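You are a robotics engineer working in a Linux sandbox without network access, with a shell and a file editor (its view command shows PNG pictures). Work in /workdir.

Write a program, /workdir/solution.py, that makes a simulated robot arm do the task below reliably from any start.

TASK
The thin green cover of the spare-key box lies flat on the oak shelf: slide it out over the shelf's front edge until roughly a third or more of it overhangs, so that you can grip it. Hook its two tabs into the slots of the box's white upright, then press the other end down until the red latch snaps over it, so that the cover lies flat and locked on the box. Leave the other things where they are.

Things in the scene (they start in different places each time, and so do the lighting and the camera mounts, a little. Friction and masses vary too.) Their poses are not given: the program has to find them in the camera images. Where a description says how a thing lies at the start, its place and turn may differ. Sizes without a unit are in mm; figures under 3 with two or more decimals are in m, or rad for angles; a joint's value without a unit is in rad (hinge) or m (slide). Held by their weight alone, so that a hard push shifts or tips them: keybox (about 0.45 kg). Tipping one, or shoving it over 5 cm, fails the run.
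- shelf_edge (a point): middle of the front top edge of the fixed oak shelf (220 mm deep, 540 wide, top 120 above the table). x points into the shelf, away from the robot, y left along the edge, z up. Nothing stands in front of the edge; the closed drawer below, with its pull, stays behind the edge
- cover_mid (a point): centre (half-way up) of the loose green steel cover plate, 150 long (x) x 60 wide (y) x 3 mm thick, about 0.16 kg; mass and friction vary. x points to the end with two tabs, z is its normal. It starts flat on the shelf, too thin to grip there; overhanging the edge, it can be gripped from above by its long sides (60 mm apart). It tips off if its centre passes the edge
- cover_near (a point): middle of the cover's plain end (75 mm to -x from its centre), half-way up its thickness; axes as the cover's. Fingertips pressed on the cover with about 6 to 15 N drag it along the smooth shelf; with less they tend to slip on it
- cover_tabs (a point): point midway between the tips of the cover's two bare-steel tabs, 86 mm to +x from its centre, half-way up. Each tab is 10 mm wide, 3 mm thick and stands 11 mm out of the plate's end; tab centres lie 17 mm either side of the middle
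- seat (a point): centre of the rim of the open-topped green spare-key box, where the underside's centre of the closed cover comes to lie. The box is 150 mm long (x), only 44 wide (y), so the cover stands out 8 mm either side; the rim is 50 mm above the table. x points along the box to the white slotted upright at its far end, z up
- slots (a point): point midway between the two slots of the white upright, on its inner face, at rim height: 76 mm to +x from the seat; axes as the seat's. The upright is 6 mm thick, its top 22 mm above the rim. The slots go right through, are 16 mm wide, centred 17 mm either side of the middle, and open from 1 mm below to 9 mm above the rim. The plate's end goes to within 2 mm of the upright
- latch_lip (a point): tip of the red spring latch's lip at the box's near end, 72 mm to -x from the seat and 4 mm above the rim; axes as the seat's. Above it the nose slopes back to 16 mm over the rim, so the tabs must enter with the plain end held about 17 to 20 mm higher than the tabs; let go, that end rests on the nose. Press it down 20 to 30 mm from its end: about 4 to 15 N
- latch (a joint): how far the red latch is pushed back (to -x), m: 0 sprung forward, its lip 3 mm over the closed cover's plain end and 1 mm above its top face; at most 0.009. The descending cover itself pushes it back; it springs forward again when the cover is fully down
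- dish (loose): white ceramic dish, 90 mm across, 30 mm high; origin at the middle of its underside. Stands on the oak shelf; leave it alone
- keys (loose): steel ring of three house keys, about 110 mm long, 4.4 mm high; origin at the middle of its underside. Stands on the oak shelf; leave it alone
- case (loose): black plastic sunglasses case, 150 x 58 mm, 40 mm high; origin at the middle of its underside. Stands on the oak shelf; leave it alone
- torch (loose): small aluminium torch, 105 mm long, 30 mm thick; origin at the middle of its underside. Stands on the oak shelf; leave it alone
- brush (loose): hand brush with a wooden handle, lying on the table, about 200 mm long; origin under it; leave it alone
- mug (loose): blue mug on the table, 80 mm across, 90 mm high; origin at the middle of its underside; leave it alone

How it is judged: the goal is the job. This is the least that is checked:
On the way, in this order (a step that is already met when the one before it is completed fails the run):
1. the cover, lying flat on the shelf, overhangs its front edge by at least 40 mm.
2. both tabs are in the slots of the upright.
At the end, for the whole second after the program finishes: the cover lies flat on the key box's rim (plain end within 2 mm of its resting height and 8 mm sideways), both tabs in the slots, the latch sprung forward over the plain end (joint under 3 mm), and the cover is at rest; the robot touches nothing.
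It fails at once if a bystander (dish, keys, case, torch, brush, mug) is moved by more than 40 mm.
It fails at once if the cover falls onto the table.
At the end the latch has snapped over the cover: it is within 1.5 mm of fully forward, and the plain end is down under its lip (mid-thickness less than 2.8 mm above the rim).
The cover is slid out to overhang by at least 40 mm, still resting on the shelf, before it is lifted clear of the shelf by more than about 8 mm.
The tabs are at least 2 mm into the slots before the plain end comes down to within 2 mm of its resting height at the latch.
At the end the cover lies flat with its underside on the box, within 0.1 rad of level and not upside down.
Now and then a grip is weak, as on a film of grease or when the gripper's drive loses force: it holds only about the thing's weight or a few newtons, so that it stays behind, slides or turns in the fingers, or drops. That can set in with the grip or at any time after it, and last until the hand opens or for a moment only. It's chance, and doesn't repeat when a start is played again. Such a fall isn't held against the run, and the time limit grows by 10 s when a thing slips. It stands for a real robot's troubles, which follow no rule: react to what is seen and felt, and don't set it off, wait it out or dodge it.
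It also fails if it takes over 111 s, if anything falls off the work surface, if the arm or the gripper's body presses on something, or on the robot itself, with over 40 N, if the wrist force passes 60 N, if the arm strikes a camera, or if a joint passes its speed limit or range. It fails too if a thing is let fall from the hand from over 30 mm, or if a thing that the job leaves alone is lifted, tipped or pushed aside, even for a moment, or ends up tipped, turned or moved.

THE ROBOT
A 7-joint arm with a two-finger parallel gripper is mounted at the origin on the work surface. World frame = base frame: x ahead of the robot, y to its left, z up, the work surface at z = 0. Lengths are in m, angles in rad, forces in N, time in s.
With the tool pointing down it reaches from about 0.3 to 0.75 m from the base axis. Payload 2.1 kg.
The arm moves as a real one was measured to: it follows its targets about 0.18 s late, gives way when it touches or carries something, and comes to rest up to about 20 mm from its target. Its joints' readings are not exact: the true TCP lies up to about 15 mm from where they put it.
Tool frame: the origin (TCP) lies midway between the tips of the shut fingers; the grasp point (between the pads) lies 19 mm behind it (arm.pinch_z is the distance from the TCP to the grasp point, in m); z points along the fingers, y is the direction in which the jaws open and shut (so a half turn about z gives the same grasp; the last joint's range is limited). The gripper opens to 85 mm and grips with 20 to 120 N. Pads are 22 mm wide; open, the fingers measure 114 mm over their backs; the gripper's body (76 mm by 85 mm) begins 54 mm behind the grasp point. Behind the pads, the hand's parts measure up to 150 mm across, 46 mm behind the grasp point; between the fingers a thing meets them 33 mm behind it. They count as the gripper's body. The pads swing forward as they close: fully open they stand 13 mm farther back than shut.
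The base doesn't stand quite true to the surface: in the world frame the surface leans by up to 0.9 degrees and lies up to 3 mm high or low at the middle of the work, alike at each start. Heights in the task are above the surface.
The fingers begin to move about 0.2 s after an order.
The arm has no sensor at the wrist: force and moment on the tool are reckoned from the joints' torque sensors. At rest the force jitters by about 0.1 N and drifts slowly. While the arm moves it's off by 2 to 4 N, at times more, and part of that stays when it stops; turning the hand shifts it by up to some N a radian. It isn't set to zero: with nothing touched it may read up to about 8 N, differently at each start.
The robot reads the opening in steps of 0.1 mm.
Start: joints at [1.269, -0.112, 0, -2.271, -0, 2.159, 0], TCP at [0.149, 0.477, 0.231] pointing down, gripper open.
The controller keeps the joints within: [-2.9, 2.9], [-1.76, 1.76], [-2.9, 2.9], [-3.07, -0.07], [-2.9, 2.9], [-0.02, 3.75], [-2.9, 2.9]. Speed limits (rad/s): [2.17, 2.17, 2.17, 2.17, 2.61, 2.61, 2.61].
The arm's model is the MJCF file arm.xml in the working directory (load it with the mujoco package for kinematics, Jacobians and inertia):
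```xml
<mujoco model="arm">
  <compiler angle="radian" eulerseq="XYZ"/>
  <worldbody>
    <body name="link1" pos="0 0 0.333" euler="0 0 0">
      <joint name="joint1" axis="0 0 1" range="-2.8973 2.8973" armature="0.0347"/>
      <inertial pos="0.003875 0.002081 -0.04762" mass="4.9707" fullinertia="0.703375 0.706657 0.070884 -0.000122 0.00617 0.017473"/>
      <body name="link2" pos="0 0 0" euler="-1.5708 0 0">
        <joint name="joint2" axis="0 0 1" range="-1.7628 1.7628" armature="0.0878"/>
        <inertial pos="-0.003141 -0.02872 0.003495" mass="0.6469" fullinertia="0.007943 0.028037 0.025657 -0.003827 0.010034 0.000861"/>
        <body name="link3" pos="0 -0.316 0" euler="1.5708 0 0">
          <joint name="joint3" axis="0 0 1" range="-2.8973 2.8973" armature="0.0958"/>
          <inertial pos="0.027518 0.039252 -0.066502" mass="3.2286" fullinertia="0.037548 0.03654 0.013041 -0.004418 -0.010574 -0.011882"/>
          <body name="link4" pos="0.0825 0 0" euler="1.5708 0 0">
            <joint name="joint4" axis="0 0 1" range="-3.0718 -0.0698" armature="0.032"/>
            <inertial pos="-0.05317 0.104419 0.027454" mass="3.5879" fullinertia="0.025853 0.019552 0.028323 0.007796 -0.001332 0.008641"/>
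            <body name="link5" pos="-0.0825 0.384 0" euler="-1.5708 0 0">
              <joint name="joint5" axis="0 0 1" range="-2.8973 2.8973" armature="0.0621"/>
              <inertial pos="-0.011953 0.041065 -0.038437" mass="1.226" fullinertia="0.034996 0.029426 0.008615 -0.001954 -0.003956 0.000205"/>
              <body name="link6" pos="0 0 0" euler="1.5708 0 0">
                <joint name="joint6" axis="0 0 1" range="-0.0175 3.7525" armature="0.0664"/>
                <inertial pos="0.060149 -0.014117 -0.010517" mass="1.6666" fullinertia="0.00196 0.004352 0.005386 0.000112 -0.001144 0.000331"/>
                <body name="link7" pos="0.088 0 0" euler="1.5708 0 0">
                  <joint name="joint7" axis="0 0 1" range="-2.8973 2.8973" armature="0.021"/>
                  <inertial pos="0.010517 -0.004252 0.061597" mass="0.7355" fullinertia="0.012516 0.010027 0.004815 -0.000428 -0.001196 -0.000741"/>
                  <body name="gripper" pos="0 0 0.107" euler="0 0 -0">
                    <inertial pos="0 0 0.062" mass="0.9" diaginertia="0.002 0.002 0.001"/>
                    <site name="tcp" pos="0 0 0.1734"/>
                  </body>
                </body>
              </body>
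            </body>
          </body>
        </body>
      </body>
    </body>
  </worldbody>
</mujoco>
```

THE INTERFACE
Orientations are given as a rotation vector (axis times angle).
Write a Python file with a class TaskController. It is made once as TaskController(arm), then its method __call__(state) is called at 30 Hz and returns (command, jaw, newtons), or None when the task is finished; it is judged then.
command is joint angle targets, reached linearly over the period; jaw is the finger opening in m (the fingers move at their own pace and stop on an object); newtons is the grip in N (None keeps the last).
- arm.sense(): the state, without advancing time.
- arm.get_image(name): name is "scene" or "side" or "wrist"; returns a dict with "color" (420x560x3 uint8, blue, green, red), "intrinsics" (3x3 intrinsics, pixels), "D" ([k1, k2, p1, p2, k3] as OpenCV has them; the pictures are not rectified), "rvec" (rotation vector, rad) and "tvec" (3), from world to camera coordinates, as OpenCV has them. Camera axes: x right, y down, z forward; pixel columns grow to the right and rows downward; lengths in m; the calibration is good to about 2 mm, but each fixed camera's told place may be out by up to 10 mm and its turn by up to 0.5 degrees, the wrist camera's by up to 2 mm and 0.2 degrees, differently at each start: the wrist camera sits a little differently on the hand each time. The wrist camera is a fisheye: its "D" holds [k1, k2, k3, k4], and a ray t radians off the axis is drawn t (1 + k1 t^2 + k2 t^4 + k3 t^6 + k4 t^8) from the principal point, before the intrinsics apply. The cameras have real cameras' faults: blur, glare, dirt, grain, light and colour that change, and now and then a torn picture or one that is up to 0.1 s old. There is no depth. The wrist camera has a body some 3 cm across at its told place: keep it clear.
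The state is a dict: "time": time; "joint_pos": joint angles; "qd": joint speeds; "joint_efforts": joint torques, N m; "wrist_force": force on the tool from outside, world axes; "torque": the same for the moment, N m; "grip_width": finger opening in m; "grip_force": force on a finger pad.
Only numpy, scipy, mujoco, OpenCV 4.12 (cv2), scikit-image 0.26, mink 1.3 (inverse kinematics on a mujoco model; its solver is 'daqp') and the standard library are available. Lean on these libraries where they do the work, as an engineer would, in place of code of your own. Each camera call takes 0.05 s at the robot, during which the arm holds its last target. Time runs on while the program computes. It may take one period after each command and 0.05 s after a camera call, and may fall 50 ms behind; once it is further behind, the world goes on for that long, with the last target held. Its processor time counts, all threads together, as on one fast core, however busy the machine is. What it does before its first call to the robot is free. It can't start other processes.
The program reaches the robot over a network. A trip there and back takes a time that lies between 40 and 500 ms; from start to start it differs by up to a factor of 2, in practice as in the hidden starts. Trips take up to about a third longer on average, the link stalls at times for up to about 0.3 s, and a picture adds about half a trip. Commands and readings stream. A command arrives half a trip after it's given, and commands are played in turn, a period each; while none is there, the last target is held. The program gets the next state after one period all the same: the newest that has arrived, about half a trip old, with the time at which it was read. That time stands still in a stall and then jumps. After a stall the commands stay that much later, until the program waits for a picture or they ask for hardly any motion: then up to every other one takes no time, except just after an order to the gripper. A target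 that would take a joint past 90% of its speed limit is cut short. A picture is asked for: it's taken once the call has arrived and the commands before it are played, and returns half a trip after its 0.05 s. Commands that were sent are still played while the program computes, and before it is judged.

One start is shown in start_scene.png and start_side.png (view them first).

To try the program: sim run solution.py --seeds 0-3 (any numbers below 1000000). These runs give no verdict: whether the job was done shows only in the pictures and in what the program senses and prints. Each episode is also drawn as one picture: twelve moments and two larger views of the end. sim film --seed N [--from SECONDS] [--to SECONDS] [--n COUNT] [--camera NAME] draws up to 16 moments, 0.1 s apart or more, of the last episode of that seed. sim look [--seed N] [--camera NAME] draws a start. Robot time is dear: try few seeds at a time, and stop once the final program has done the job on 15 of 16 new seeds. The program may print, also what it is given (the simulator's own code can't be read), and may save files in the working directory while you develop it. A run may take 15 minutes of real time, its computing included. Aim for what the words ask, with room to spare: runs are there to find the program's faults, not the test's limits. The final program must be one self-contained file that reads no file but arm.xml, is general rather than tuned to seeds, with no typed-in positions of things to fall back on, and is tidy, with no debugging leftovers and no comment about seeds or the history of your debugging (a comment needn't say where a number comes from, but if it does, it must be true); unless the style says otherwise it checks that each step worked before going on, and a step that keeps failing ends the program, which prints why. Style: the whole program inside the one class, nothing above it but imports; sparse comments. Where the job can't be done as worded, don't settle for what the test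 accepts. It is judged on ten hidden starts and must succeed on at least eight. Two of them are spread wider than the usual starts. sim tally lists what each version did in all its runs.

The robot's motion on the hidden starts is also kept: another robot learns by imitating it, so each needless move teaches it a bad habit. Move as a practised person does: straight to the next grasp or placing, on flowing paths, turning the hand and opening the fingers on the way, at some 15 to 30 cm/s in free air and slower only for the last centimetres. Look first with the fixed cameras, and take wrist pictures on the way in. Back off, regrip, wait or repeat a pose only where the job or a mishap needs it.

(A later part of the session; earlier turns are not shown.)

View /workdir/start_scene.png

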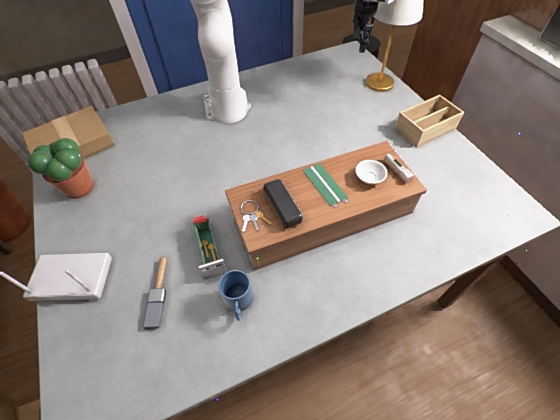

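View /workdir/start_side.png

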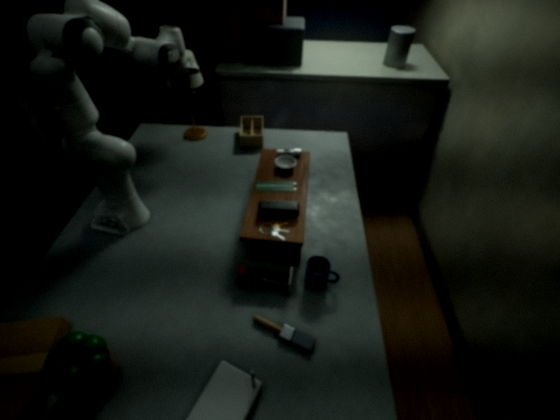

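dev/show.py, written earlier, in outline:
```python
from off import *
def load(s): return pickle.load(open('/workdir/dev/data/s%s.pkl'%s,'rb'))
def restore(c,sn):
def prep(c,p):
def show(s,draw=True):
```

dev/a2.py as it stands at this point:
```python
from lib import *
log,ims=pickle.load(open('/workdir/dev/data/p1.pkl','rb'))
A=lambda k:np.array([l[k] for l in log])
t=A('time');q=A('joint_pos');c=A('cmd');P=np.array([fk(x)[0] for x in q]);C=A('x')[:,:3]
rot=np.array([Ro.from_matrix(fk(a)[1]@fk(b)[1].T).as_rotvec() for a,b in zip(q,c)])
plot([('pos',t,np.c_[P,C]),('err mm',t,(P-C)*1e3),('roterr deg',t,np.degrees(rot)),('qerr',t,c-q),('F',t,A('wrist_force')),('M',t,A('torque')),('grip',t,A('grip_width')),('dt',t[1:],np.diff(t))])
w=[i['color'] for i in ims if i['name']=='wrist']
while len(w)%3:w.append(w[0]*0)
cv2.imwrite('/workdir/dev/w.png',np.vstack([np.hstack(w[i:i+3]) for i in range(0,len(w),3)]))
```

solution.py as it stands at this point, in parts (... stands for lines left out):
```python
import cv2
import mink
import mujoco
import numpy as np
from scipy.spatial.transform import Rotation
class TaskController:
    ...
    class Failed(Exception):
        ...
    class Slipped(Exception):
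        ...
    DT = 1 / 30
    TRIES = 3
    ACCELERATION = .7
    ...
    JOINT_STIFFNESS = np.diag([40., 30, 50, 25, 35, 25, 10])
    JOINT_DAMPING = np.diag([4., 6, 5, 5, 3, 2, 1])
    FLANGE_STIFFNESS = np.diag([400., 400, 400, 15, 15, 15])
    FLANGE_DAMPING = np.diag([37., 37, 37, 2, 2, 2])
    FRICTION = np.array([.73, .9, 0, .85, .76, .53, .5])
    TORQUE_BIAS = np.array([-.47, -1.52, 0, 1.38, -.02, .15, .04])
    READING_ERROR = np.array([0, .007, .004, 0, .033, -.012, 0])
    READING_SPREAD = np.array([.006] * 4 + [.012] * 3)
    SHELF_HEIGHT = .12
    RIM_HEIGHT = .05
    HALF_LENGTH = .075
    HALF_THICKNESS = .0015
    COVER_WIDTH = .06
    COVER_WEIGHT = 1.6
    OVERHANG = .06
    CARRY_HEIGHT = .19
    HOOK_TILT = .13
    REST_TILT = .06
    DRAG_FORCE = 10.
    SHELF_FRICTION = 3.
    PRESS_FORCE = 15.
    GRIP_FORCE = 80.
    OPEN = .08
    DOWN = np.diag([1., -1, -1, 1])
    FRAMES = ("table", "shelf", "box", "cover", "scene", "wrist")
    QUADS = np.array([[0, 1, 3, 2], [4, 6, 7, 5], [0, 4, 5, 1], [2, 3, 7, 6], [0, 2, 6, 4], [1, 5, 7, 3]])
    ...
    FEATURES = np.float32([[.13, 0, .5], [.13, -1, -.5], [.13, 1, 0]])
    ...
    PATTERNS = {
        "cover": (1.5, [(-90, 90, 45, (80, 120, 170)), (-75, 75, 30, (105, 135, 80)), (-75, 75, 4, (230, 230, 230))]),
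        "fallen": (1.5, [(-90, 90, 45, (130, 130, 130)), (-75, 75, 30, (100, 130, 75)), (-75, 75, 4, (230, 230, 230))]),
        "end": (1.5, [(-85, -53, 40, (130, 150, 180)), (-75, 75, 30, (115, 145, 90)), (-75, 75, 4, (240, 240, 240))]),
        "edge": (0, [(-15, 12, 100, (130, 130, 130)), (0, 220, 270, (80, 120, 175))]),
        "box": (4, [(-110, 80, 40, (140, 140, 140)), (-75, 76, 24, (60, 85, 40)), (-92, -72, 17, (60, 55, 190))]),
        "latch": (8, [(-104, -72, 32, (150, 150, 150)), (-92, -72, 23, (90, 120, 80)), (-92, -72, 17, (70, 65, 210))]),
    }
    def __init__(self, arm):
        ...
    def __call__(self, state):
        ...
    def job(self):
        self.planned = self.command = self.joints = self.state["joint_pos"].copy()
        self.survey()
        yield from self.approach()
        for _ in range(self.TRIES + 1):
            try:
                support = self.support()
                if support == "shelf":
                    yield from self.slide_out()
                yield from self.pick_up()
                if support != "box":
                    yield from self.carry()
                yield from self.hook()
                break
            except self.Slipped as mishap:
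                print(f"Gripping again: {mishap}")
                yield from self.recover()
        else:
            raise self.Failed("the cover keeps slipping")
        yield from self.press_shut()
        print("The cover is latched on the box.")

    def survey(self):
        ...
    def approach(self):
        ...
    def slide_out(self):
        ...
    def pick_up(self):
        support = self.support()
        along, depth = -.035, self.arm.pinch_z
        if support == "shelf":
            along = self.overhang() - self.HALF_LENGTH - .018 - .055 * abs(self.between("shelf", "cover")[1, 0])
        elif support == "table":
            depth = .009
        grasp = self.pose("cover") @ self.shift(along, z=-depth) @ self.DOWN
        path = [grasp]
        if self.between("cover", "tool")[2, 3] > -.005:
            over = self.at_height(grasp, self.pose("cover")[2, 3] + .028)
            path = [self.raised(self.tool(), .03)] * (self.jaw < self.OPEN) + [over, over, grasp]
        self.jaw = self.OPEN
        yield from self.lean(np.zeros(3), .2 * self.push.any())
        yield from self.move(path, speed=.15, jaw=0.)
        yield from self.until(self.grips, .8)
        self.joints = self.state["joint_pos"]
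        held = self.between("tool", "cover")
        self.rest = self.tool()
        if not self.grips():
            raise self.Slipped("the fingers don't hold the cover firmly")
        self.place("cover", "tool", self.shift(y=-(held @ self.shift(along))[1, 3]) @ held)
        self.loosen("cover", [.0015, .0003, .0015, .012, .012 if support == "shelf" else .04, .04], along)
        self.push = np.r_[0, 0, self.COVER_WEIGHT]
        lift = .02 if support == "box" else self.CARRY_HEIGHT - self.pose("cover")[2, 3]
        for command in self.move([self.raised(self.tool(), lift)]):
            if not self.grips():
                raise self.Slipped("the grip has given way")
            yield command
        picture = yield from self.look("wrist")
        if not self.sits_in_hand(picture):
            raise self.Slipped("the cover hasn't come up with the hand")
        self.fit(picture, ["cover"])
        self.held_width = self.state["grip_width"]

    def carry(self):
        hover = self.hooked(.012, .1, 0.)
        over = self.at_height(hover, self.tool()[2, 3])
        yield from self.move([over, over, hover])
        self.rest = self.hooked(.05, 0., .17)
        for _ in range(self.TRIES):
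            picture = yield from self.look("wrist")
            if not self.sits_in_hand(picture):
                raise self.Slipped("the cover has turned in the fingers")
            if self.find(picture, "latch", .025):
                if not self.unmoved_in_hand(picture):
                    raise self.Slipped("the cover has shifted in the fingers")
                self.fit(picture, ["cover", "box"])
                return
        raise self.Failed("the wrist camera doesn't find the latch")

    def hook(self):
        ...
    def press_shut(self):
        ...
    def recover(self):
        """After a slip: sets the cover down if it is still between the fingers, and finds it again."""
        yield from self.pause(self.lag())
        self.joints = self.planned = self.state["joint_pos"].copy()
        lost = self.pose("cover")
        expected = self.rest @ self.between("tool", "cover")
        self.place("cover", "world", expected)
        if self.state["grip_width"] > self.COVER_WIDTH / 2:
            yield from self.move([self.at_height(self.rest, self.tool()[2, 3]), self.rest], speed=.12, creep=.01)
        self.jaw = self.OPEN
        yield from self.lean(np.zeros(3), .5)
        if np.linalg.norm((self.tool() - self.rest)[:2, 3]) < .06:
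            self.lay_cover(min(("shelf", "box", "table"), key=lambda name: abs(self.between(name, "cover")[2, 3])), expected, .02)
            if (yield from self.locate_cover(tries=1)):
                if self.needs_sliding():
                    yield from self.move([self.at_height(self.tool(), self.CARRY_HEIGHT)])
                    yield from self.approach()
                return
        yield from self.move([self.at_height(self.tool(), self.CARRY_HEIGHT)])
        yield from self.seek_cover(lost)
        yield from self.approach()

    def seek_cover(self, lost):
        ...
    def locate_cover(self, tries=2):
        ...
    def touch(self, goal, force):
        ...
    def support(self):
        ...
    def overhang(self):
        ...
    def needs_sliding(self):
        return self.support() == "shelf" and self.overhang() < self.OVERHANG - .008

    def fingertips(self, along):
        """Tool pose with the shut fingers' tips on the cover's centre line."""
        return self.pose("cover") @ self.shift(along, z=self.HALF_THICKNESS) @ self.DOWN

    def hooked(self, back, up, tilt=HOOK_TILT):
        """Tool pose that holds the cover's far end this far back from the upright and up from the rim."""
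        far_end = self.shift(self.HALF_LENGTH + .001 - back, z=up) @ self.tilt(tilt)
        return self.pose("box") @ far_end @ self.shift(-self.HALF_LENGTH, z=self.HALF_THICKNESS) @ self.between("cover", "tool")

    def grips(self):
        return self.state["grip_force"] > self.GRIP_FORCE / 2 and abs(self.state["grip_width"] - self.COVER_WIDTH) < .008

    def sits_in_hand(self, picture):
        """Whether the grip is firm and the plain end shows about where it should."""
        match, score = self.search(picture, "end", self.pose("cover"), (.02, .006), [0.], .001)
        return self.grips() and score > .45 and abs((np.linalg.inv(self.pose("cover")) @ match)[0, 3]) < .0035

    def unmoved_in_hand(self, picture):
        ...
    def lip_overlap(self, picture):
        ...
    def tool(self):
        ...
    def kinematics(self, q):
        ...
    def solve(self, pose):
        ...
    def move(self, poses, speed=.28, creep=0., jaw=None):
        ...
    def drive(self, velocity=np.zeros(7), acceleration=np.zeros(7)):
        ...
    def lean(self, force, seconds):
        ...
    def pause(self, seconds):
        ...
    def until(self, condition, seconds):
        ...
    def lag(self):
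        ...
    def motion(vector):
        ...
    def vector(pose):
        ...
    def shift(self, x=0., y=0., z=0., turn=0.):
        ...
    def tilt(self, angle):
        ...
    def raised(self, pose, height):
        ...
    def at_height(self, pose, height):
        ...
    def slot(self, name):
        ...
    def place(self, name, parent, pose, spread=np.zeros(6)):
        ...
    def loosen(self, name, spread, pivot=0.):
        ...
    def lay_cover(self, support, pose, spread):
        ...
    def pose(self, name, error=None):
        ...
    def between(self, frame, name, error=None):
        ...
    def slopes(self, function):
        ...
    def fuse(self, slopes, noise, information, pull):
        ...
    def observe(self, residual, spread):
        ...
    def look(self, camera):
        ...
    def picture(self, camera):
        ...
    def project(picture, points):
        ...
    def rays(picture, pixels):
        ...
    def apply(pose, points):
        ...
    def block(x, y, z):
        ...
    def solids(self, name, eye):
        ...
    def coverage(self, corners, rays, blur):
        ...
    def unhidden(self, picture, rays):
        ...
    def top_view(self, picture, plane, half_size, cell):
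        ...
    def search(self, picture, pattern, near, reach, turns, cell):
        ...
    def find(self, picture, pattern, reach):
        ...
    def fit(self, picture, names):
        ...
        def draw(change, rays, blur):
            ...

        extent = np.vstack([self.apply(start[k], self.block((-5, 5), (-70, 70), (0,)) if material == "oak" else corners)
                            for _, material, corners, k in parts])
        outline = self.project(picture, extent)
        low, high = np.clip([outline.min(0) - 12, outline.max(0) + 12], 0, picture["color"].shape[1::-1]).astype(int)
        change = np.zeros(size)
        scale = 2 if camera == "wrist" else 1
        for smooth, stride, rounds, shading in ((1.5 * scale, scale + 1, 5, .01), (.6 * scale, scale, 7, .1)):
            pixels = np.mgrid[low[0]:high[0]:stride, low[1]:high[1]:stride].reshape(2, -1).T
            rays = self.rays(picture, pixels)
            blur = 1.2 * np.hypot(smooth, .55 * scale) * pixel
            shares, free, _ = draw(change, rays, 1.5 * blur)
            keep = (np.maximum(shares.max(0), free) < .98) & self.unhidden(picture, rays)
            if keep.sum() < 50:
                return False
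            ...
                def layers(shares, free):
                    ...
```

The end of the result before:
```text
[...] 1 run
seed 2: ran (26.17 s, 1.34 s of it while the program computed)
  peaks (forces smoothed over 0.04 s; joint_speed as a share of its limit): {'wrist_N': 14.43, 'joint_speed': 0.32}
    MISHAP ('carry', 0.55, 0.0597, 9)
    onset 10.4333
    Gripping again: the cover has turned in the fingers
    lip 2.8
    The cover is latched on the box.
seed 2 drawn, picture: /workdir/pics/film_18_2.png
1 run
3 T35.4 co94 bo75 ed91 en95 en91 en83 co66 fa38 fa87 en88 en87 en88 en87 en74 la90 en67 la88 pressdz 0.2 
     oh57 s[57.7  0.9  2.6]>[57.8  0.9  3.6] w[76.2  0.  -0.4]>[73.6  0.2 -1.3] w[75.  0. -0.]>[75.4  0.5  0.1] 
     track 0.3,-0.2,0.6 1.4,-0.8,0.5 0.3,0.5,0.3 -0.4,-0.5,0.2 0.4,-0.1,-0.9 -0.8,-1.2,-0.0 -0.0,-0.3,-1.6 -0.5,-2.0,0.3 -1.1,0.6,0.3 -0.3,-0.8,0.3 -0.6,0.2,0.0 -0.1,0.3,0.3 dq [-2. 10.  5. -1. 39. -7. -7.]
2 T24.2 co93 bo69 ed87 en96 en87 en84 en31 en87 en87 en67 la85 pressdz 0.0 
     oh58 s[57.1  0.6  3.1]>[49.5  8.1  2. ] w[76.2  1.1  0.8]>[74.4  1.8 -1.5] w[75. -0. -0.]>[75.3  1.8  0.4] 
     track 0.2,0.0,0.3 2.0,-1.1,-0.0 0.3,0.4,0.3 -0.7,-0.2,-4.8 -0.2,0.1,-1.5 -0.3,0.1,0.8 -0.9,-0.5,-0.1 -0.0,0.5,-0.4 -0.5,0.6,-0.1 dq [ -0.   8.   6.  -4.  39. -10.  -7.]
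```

```bash
cd /workdir/dev; python show.py 3 12 30 | sed -n 17,60p; cp w.png w3.png; cp v.png v3.png; python show.py 2 | sed -n 17,60p
```

View /workdir/dev/w3.png

View /workdir/pics/film_18_2.png

```text
      fit ['cover'] True [ 35.2   0.  -17.5  -0.7  -2.1   0.5] -> [ 35.6   0.6 -16.5  -3.8 -14.4  16.4] 
t=15.1 scene recover/seek_cover/look/pause track [-0.4 -0.5  0.2  0.4 -0.1 -0.6]
      search cover 0.66
      search fallen 0.38
      search fallen 0.87
      fit ['cover'] True [  10.3 -135.7  185.5   -0.7  -18.3   17.1] -> [   7.9 -134.9  185.8    0.1  -18.7  -13.1] 
t=17.2 wrist recover/approach/locate_cover/look/pause track [ 0.4 -0.1 -0.9  0.1  1.3  0.2]
      search end 0.88
      find ['cover'] True [18.9 -0.5 72.4 -0.2 -1.3 -0.2] -> [18.9 -1.3 72.6  0.3 -1.8 -0.4] 
      fit ['cover'] True [18.9 -1.3 72.6  0.3 -1.8 -0.4] -> [18.5 -1.7 74.1  3.6 -6.   2.7] 
t=20.5 wrist pick_up/look/pause track [-0.8 -1.2 -0.  -2.  -1.8 -1.6]
      search end 0.87
t=24.1 wrist recover/locate_cover/look/pause track [-0.  -0.3 -1.6  0.   0.2 -0.4]
      search end 0.88
      find ['cover'] True [31.3  0.5 -7.4 -0.1 -0.3  5. ] -> [36.2 -0.4 -7.4 -0.1 -0.2  5.4] 
      fit ['cover'] True [36.2 -0.4 -7.4 -0.1 -0.2  5.4] -> [35.6  1.3 -6.8  1.1 -1.1 39. ] 
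t=26.8 wrist pick_up/look/pause track [-0.5 -2.   0.3 -1.7 -1.7 -2.4]
      search end 0.87
      fit ['cover'] True [32.2  0.1 -4.2 -0.4 -5.8  1.8] -> [ 33.    0.4  -2.2   1.9 -50.9  15.1] 
t=28.4 wrist carry/look/pause track [-1.1  0.6  0.3 -0.2 -2.3 -1.7]
      search end 0.74
      search latch 0.90
      find ['cover'] True [63.  -0.4 99.4 -0.4  2.3  1.7] -> [62.3 -0.5 99.6 -1.7  2.8  2. ] 
      fit ['cover', 'box'] True [62.3 -0.5 99.6 -1.7  2.8  2. ] -> [61.5 -0.7 95.4 16.5 21.7  3.2] 
      fit ['cover', 'box'] True [62.3 -0.5 99.6 -1.7  2.8  2. ] -> [61.  -1.1 97.8 -0.1 10.1  1. ] 
t=30.2 scene hook/look/pause track [-0.3 -0.8  0.3  1.3 -1.1 -0.6]
      fit ['cover', 'box'] True [ 57.7   0.9   2.6   1.2 131.1   0.6] -> [ 57.8   0.9   3.6   1.4 122.1   0.2] 
t=31.8 wrist hook/look/pause track [-0.6  0.2  0.   0.4 -3.5 -1.6]
      search end 0.67
      search latch 0.88
      find ['cover'] True [75.4 -0.1 -0.4  0.3 63.4  1.6] -> [76.2  0.  -0.4  0.3 63.4  1.7] 
      fit ['cover', 'box'] True [76.2  0.  -0.4  0.3 63.4  1.7] -> [73.6  0.2 -1.3  4.9 62.4 -1.2] 
t=35.8 wrist press_shut/look/pause track [-0.1  0.3  0.3 -1.3 -0.6 -0.4]
      fit ['cover', 'box'] True [75.  0. -0. -0. -0.  0.] -> [75.4  0.5  0.1 -0.1 -0.9  1.9] 
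dq [-0.0024  0.0104  0.0053 -0.0011  0.0388 -0.0069 -0.0075] table [ 0.      0.     -0.0003 -0.0074 -0.      0.    ] scene [ 0.0002  0.0009 -0.0054  0.0032  0.0012 -0.0032] wrist [-0.0007 -0.0007 -0.0013 -0.0005 -0.0001 -0.0002]
      fit ['cover'] True [ 39.8   0.  -17.4   0.1  -2.9   1. ] -> [ 40.1   0.9 -16.1  -3.2 -11.7  24.6] 
t=13.1 wrist carry/look/pause track [-0.7 -0.2 -4.8 -1.   1.  -2.9]
      search end 0.31
t=15.8 wrist recover/locate_cover/look/pause track [-0.2  0.1 -1.5 -0.1  1.1 -0.1]
      search end 0.87
      find ['cover'] True [ 41.3   1.  -13.7  -3.6  20.8  24.7] -> [ 40.3   1.9 -13.7  -3.6  20.7  24.4] 
      fit ['cover', 'box'] True [ 26.3  -0.9   1.6   0.  136.4   0.4] -> [ 26.8   1.6  -0.3   1.3 153.7  18.5] 
t=17.8 wrist pick_up/look/pause track [-0.3  0.1  0.8 -1.2 -1.2 -1. ]
      search end 0.87
      fit ['cover'] True [ 35.6   0.  -17.    0.8  -2.    0.4] -> [ 35.9   0.2 -17.    0.3  -8.9   8.3] 
t=19.0 scene hook/look/pause track [-0.9 -0.5 -0.1 -0.6 -1.  -1.3]
      fit ['cover', 'box'] True [ 57.1   0.6   3.1  -0.6 131.1   1.3] -> [ 49.5   8.1   2.   -2.2 144.   11.1] 
t=20.8 wrist hook/look/pause track [-0.   0.5 -0.4 -0.8 -1.6 -2.8]
      search end 0.67
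      search latch 0.85
      find ['cover'] True [76.  -0.2  0.3 -0.7 61.6  2.9] -> [76.2  1.1  0.8 -1.2 61.  -0.6] 
      fit ['cover', 'box'] True [76.2  1.1  0.8 -1.2 61.  -0.6] -> [74.4  1.8 -1.5  2.3 58.5 -4.2] 
t=24.7 wrist press_shut/look/pause track [-0.5  0.6 -0.1 -1.3 -0.7 -0.2]
      fit ['cover', 'box'] True [75. -0. -0. -0.  0.  0.] -> [75.3  1.8  0.4 -0.2 -6.6  3.1] 
dq [-0.0001  0.0075  0.0058 -0.0038  0.0395 -0.0096 -0.0068] table [ 0.      0.     -0.0003 -0.0067  0.0103  0.    ] scene [-0.0021  0.0032 -0.0086 -0.0009 -0.0016 -0.0035] wrist [-0.0009 -0.0003 -0.001  -0.0009 -0.     -0.0001]
```

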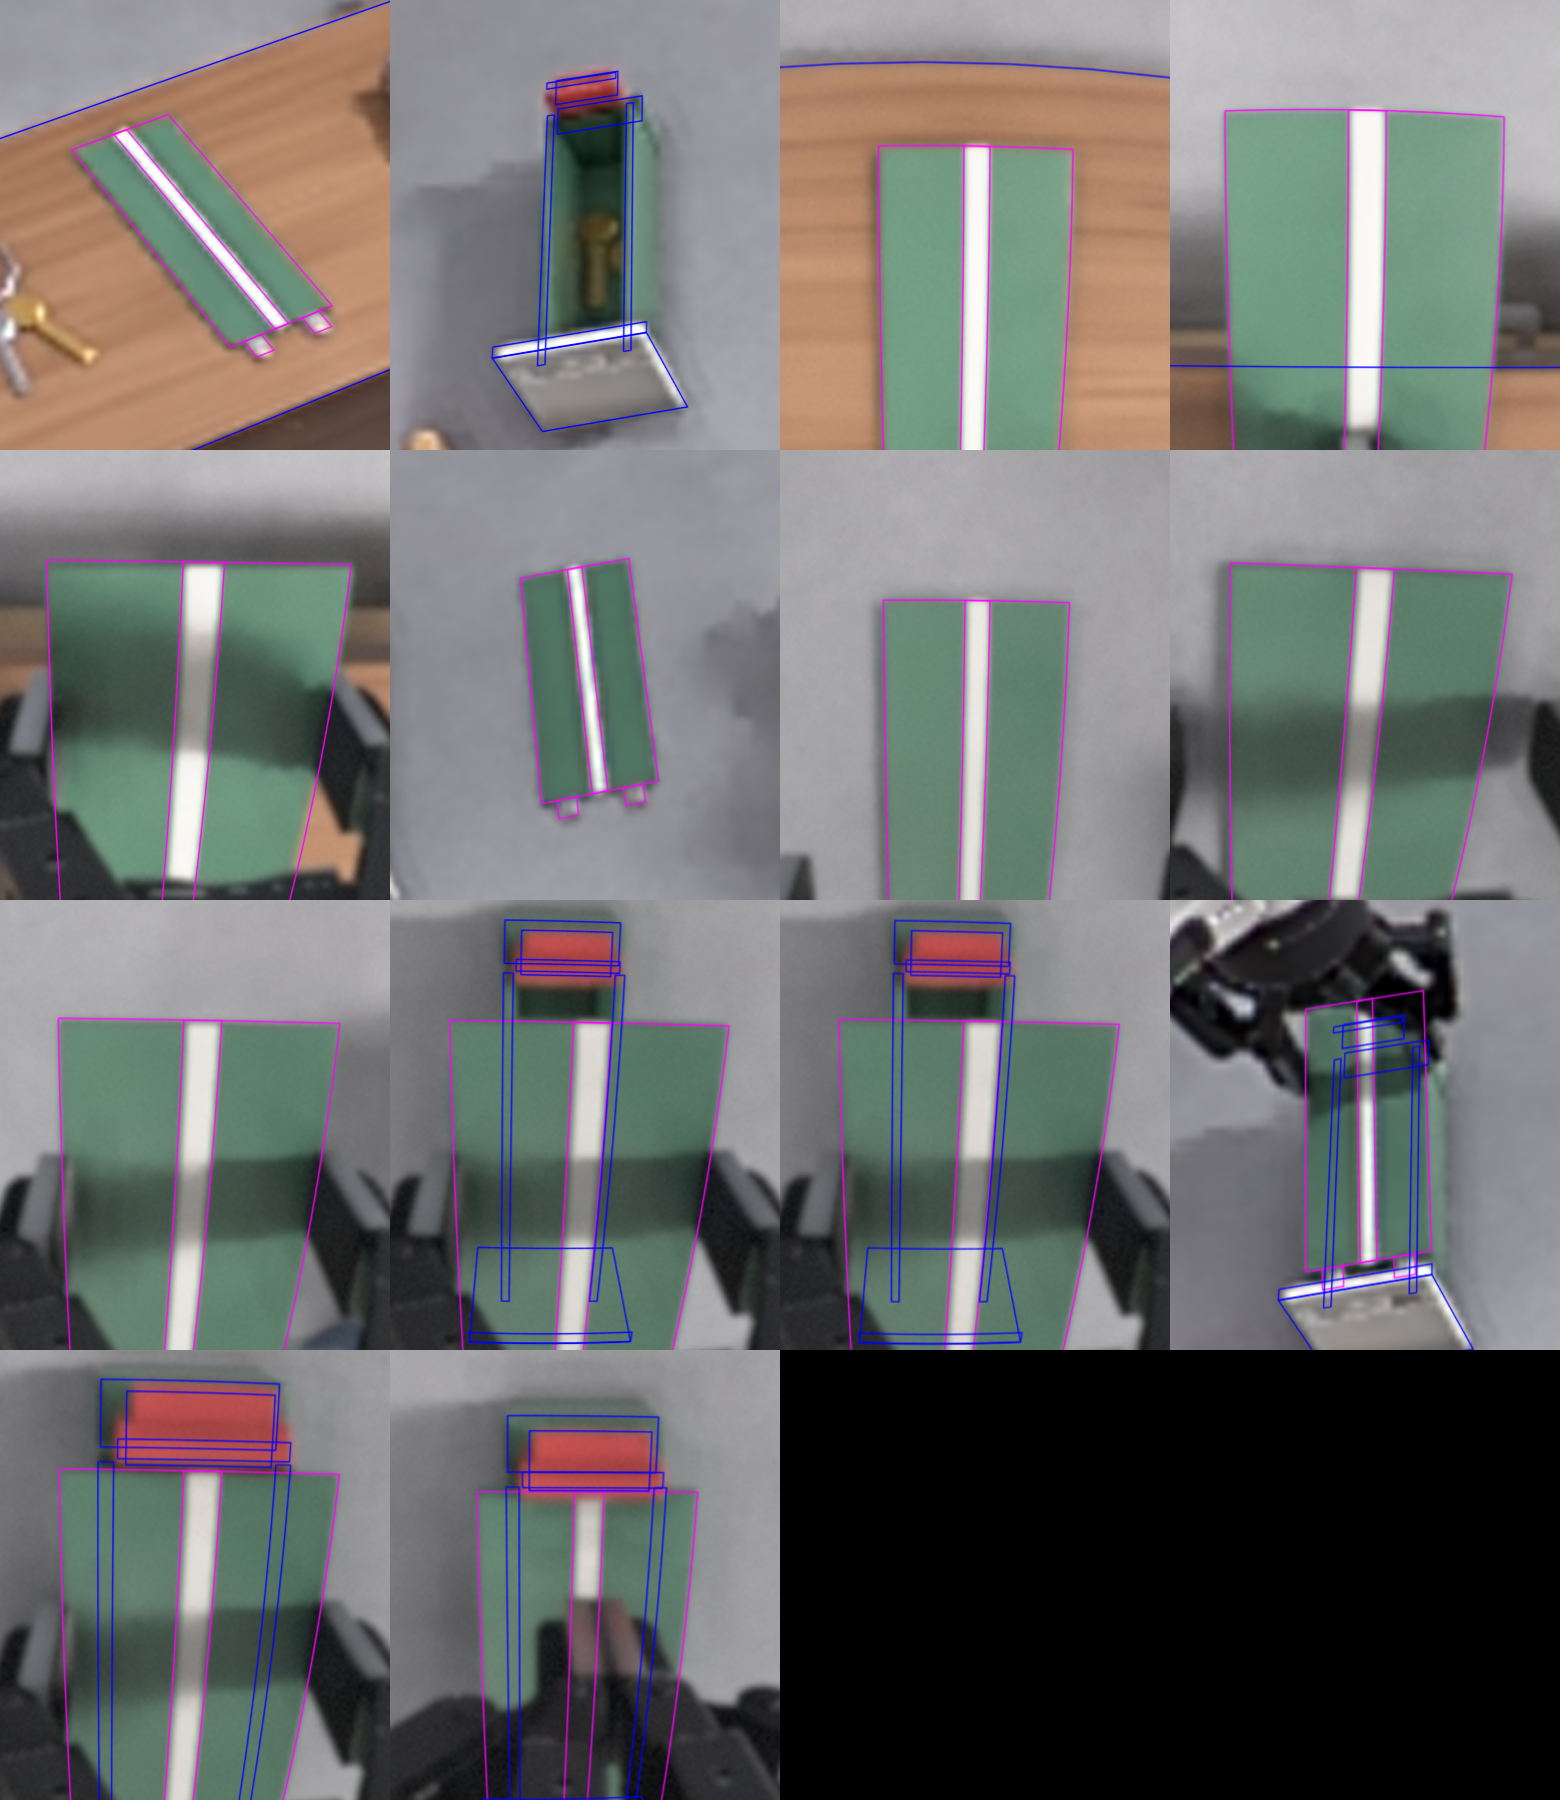

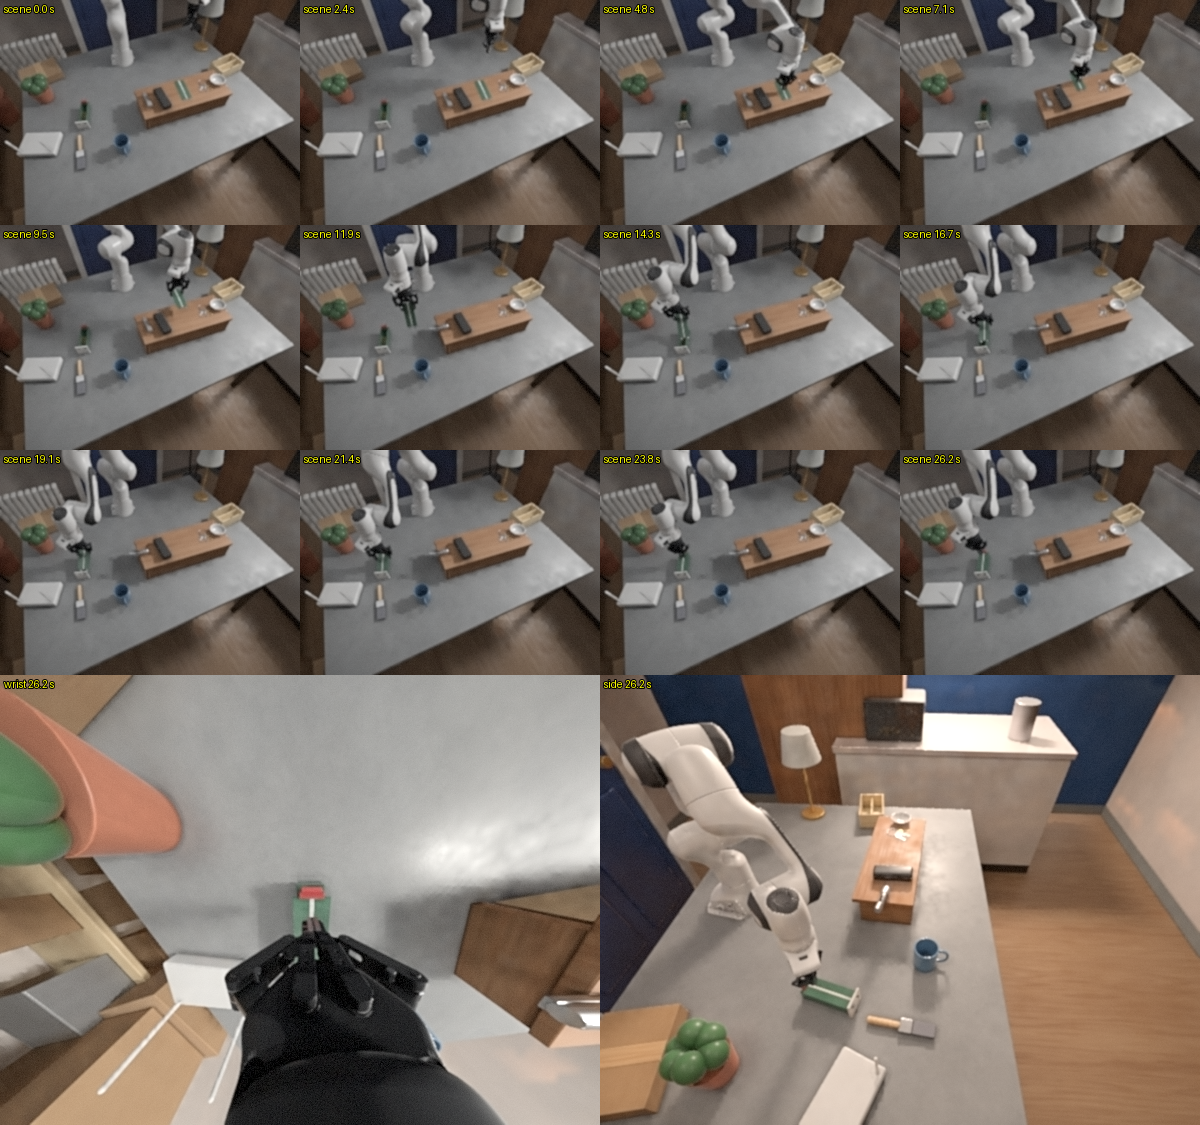

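```bash
cd /workdir; python - <<'E'
s=open('solution.py').read()
s=s.replace('''                if support != "box":
                    yield from self.carry()''','''                if support != "box":
                    yield from self.carry(around_shelf=support == "shelf")''')
s=s.replace('''    def carry(self):
        hover = self.hooked(.012, .1, 0.)
        over = self.at_height(hover, self.tool()[2, 3])
        yield from self.move([over, over, hover])
''','''    def carry(self, around_shelf):
        hover = self.hooked(.012, .1, 0.)
        over = self.at_height(hover, self.CARRY_HEIGHT)
        first, second = (self.in_lane(pose) for pose in (self.tool(), hover))
        yield from self.move([first, first, second, second, over, hover] if around_shelf else [over, over, hover])
''')
s=s.replace('''    def hooked(self''','''    def in_lane(self, pose):
        """The tool pose moved to the front of the shelf, where the held cover is clear of what stands on it."""
        shelf = self.pose("shelf")
        aside = np.clip((np.linalg.inv(shelf) @ pose)[1, 3], -.36, .36)
        spot = (shelf @ self.shift(-.13, aside))[:2, 3]
        spot *= max(1, self.NEAREST_REACH / np.linalg.norm(spot))
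        return self.at_height(self.shift(*spot - pose[:2, 3]) @ pose, self.CARRY_HEIGHT)

    def hooked(self''')
s=s.replace("    CARRY_HEIGHT = .19\n","    CARRY_HEIGHT = .17\n    NEAREST_REACH = .32\n")
s=s.replace('''lift = .02 if support == "box" else self.CARRY_HEIGHT - self.pose("cover")[2, 3]''','''lift = {"shelf": .035, "box": .02, "table": self.CARRY_HEIGHT}[support]''')
s=s.replace("self.at_height(self.tool(), self.CARRY_HEIGHT)","self.at_height(self.tool(), self.CARRY_HEIGHT + .02)")
s=s.replace('''        if not self.sits_in_hand(picture):
            raise self.Slipped("the cover hasn't''','''        if not self.sits_in_hand(picture, .007 if support == "table" else .003):
            raise self.Slipped("the cover hasn't''').replace("def sits_in_hand(self, picture):","def sits_in_hand(self, picture, tolerance=.003):").replace("score > .45 and abs((np.linalg.inv(self.pose(\"cover\")) @ match)[0, 3]) < .0035","score > .35 and abs((np.linalg.inv(self.pose(\"cover\")) @ match)[0, 3]) < tolerance + .0005")
s=s.replace('''        self.loosen("cover", [.0015, .0003, .0015, .012, .012 if support == "shelf" else .04, .04], along)
''','''        self.loosen("cover", [.0015, .0003, .0015, .012, .012, .04], along)
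        if support != "shelf":
            self.loosen("cover", [.002, 0, .001, .01, .04, 0], along)
''')
s=s.replace('''            self.lay_cover(min(("shelf", "box", "table"), key=lambda name: abs(self.between(name, "cover")[2, 3])), expected, .02)
            if (yield from self.locate_cover(tries=1)):
''','''            support = min(("shelf", "box", "table"), key=lambda name: abs(self.between(name, "cover")[2, 3]))
            self.lay_cover(support, expected, .02)
            if (yield from self.locate_cover(tries=1)):
                if support == "box":
                    self.fit(self.picture("scene"), ["cover", "box"])
''')
s=s.replace('''        self.place("cover", "world", expected)
''','''        self.place("cover", "world", expected)
        self.loosen("box", [.006, .006, 0, 0, 0, .04])
''')
s=s.replace('''        for smooth, stride, rounds, shading in ((1.5 * scale, scale + 1, 5, .01), (.6 * scale, scale, 7, .1)):
''','''        levels = [(3 * scale, 2 * scale, 5, .003), (1.5 * scale, scale + 1, 5, .01), (.6 * scale, scale, 7, .1)]
        for smooth, stride, rounds, shading in levels[camera == "wrist":]:
''')
open('solution.py','w').write(s)
E
cd dev; export OMP_NUM_THREADS=1; cat > t3.py <<'E'
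from show import *
P=[pickle.load(open(f,'rb')) for f in glob.glob('/workdir/dev/data/p0_*')]
base=dict(P[0]['scene'],st=P[0]['st']);base['rvec']=np.mean([p['scene']['rvec'] for p in P],0);base['tvec']=np.mean([p['scene']['tvec'] for p in P],0)
class C(TC):
    def search(s,p,pat,*a):
        r=super().search(p,pat,*a);s.sc.append(round(r[1],2));s.p=p;return r
    def place(s,n,par,pose,spread=np.zeros(6)):
        super().place(n,par,pose,np.array(spread)*(3 if n=='scene' else 1))
L=[]
for f in sorted(glob.glob('/workdir/dev/looks/s*.png')):
    a=Fake();a.im=dict(base,color=cv2.imread(f));c=C(a);c.sc=[];c.state=base['st']
    try:c.survey()
    except c.Failed as e:print(f,e,c.sc);continue
    print(f[-7:-4],c.sc,'oh %.0f skew %.2f'%(c.overhang()*1e3,c.between('shelf','cover')[1,0]),c.vector(c.pose('shelf'))[[0,1,5]].round(2),c.vector(c.pose('box'))[[0,1,5]].round(2))
    L+=[cv2.resize(overlay(c,c.p,N),(170,196),interpolation=cv2.INTER_AREA) for N in(['cover','shelf'],['box'])]
sheet(L,12)
E
python t3.py; python - <<'E'
from show import *
R=[]
for f in glob.glob('/workdir/dev/data/s*.pkl'):
    for e in pickle.load(open(f,'rb'))[1]:
        if e['kind']=='picture':
            g=cv2.blur(e['pic']['color'].astype(np.float32).mean(2),(9,1));dd=np.abs(np.diff(g,axis=0)).mean(1);r=dd[2:-2]/np.maximum(dd[:-4],dd[4:]);R.append((r.max(),r.argmax()+2,f[-7:],e['pic']['color']))
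R.sort(key=lambda r:-r[0]);print(len(R),[(round(float(r[0]),2),int(r[1]),r[2]) for r in R[:10]]);sheet([r[3] for r in R[:6]],3,'/workdir/dev/w.png')
E
```

View /workdir/dev/v.png

```text
100 [0.87, 0.71, 0.88] oh -24 skew -0.08 [ 0.49  0.22 -0.08] [ 0.6  -0.26  0.14]
101 [0.93, 0.71, 0.95] oh -30 skew 0.05 [ 0.46  0.19 -0.05] [ 0.37 -0.33 -0.22]
102 [0.94, 0.73, 0.95] oh -31 skew -0.04 [ 0.39  0.1  -0.02] [ 0.44 -0.35 -0.04]
103 [0.95, 0.79, 0.93] oh -26 skew 0.06 [0.4  0.22 0.07] [ 0.46 -0.22  0.01]
104 [0.94, 0.74, 0.93] oh -24 skew -0.00 [ 0.49  0.21 -0.09] [ 0.46 -0.3  -0.15]
105 [0.92, 0.61, 0.94] oh -24 skew 0.06 [ 0.48  0.18 -0.01] [ 0.54 -0.3  -0.12]
106 [0.94, 0.77, 0.85] oh -19 skew -0.14 [0.51 0.19 0.01] [ 0.5  -0.31 -0.21]
107 [0.89, 0.72, 0.76] oh -16 skew -0.10 [0.43 0.17 0.06] [ 0.48 -0.38  0.13]
108 [0.95, 0.77, 0.93] oh -20 skew 0.02 [ 0.54  0.27 -0.09] [ 0.58 -0.23  0.05]
109 [0.94, 0.72, 0.87] oh -22 skew -0.00 [ 0.44  0.19 -0.07] [ 0.43 -0.25 -0.13]
110 [0.91, 0.76, 0.83] oh -13 skew -0.07 [0.45 0.17 0.03] [ 0.53 -0.35  0.03]
111 [0.91, 0.74, 0.91] oh -17 skew 0.06 [ 0.48  0.25 -0.02] [ 0.53 -0.31  0.09]
112 [0.91, 0.73, 0.89] oh -18 skew 0.08 [ 0.49  0.29 -0.13] [ 0.51 -0.22 -0.22]
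113 [0.87, 0.67, 0.79] oh -13 skew 0.04 [ 0.41  0.17 -0.07] [ 0.51 -0.21 -0.3 ]
114 [0.95, 0.72, 0.94] oh -31 skew -0.16 [0.4  0.2  0.04] [ 0.41 -0.28 -0.07]
115 [0.91, 0.71, 0.89] oh -16 skew -0.09 [0.5  0.16 0.06] [ 0.54 -0.28 -0.13]
116 [0.92, 0.76, 0.92] oh -18 skew -0.09 [0.44 0.24 0.03] [ 0.55 -0.27 -0.11]
117 [0.94, 0.73, 0.93] oh -25 skew 0.02 [0.41 0.19 0.03] [ 0.49 -0.33 -0.17]
118 [0.89, 0.74, 0.88] oh -21 skew 0.09 [ 0.44  0.25 -0.12] [ 0.41 -0.35  0.03]
119 [0.76, 0.71, 0.83] oh -24 skew 0.11 [ 0.47  0.22 -0.12] [ 0.43 -0.26 -0.33]
120 [0.93, 0.68, 0.92] oh -31 skew -0.01 [0.51 0.11 0.04] [ 0.53 -0.21 -0.12]
121 [0.91, 0.75, 0.89] oh -16 skew 0.05 [ 0.49  0.11 -0.04] [ 0.46 -0.26 -0.2 ]
122 [0.94, 0.71, 0.94] oh -30 skew 0.04 [ 0.51  0.15 -0.09] [ 0.45 -0.19 -0.31]
123 [0.93, 0.76, 0.93] oh -28 skew -0.07 [ 0.44  0.13 -0.03] [ 0.4  -0.34 -0.14]
124 [0.93, 0.74, 0.9] oh -21 skew -0.10 [0.53 0.24 0.04] [ 0.39 -0.31 -0.05]
125 [0.93, 0.68, 0.89] oh -18 skew 0.06 [ 0.5   0.11 -0.07] [ 0.52 -0.38  0.06]
126 [0.86, 0.75, 0.85] oh -24 skew -0.12 [0.45 0.19 0.08] [ 0.39 -0.26  0.11]
127 [0.91, 0.72, 0.88] oh -17 skew -0.09 [0.51 0.18 0.08] [ 0.59 -0.31  0.07]
128 [0.91, 0.7, 0.89] oh -22 skew -0.07 [ 0.41  0.27 -0.03] [ 0.49 -0.32  0.02]
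129 [0.95, 0.73, 0.94] oh -30 skew 0.14 [0.45 0.16 0.06] [ 0.44 -0.27 -0.15]
130 [0.94, 0.76, 0.95] oh -26 skew 0.08 [ 0.54  0.08 -0.07] [ 0.49 -0.35 -0.14]
131 [0.92, 0.74, 0.91] oh -23 skew 0.05 [ 0.45  0.17 -0.03] [ 0.53 -0.38 -0.39]
132 [0.95, 0.77, 0.96] oh -32 skew 0.14 [0.49 0.12 0.07] [ 0.56 -0.34  0.12]
133 [0.94, 0.75, 0.91] oh -23 skew 0.06 [ 0.5   0.13 -0.02] [ 0.43 -0.35  0.04]
134 [0.91, 0.76, 0.9] oh -16 skew -0.03 [0.52 0.11 0.03] [ 0.36 -0.32 -0.04]
135 [0.92, 0.72, 0.89] oh -31 skew -0.10 [0.37 0.21 0.13] [ 0.55 -0.27 -0.39]
136 [0.9, 0.72, 0.87] oh -15 skew -0.10 [ 0.42  0.15 -0.05] [ 0.44 -0.36 -0.24]
137 [0.92, 0.7, 0.85] oh -14 skew 0.09 [0.52 0.08 0.04] [ 0.59 -0.27 -0.14]
138 [0.88, 0.72, 0.82] oh -14 skew -0.08 [0.49 0.13 0.09] [ 0.53 -0.22 -0.23]
139 [0.95, 0.71, 0.93] oh -29 skew -0.10 [ 0.43  0.2  -0.13] [ 0.54 -0.23 -0.21]
140 [0.92, 0.76, 0.84] oh -15 skew 0.07 [ 0.46  0.26 -0.05] [ 0.54 -0.24 -0.2 ]
141 [0.95, 0.8, 0.93] oh -22 skew -0.02 [ 0.47  0.2  -0.07] [ 0.54 -0.38 -0.17]
142 [0.9, 0.73, 0.84] oh -19 skew 0.09 [0.5  0.07 0.12] [ 0.53 -0.21  0.22]
143 [0.85, 0.71, 0.81] oh -21 skew 0.08 [0.42 0.22 0.03] [ 0.47 -0.3  -0.25]
144 [0.95, 0.73, 0.9] oh -21 skew 0.01 [ 0.52  0.14 -0.08] [ 0.47 -0.35  0.06]
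145 [0.94, 0.73, 0.92] oh -17 skew -0.02 [ 0.48  0.17 -0.11] [ 0.58 -0.22  0.01]
146 [0.9, 0.7, 0.63] oh -13 skew -0.05 [ 0.38  0.18 -0.02] [ 0.46 -0.27  0.04]
147 [0.95, 0.75, 0.9] oh -20 skew -0.10 [0.53 0.2  0.02] [ 0.47 -0.33  0.04]
107 [(4.21, 249, 's12.pkl'), (3.94, 249, 's12.pkl'), (3.28, 251, '/s2.pkl'), (3.22, 263, '/s4.pkl'), (3.19, 251, '/s2.pkl'), (3.05, 253, '/s3.pkl'), (3.03, 256, 's11.pkl'), (2.95, 263, '/s4.pkl'), (2.78, 253, '/s3.pkl'), (2.71, 253, '/s3.pkl')]
```

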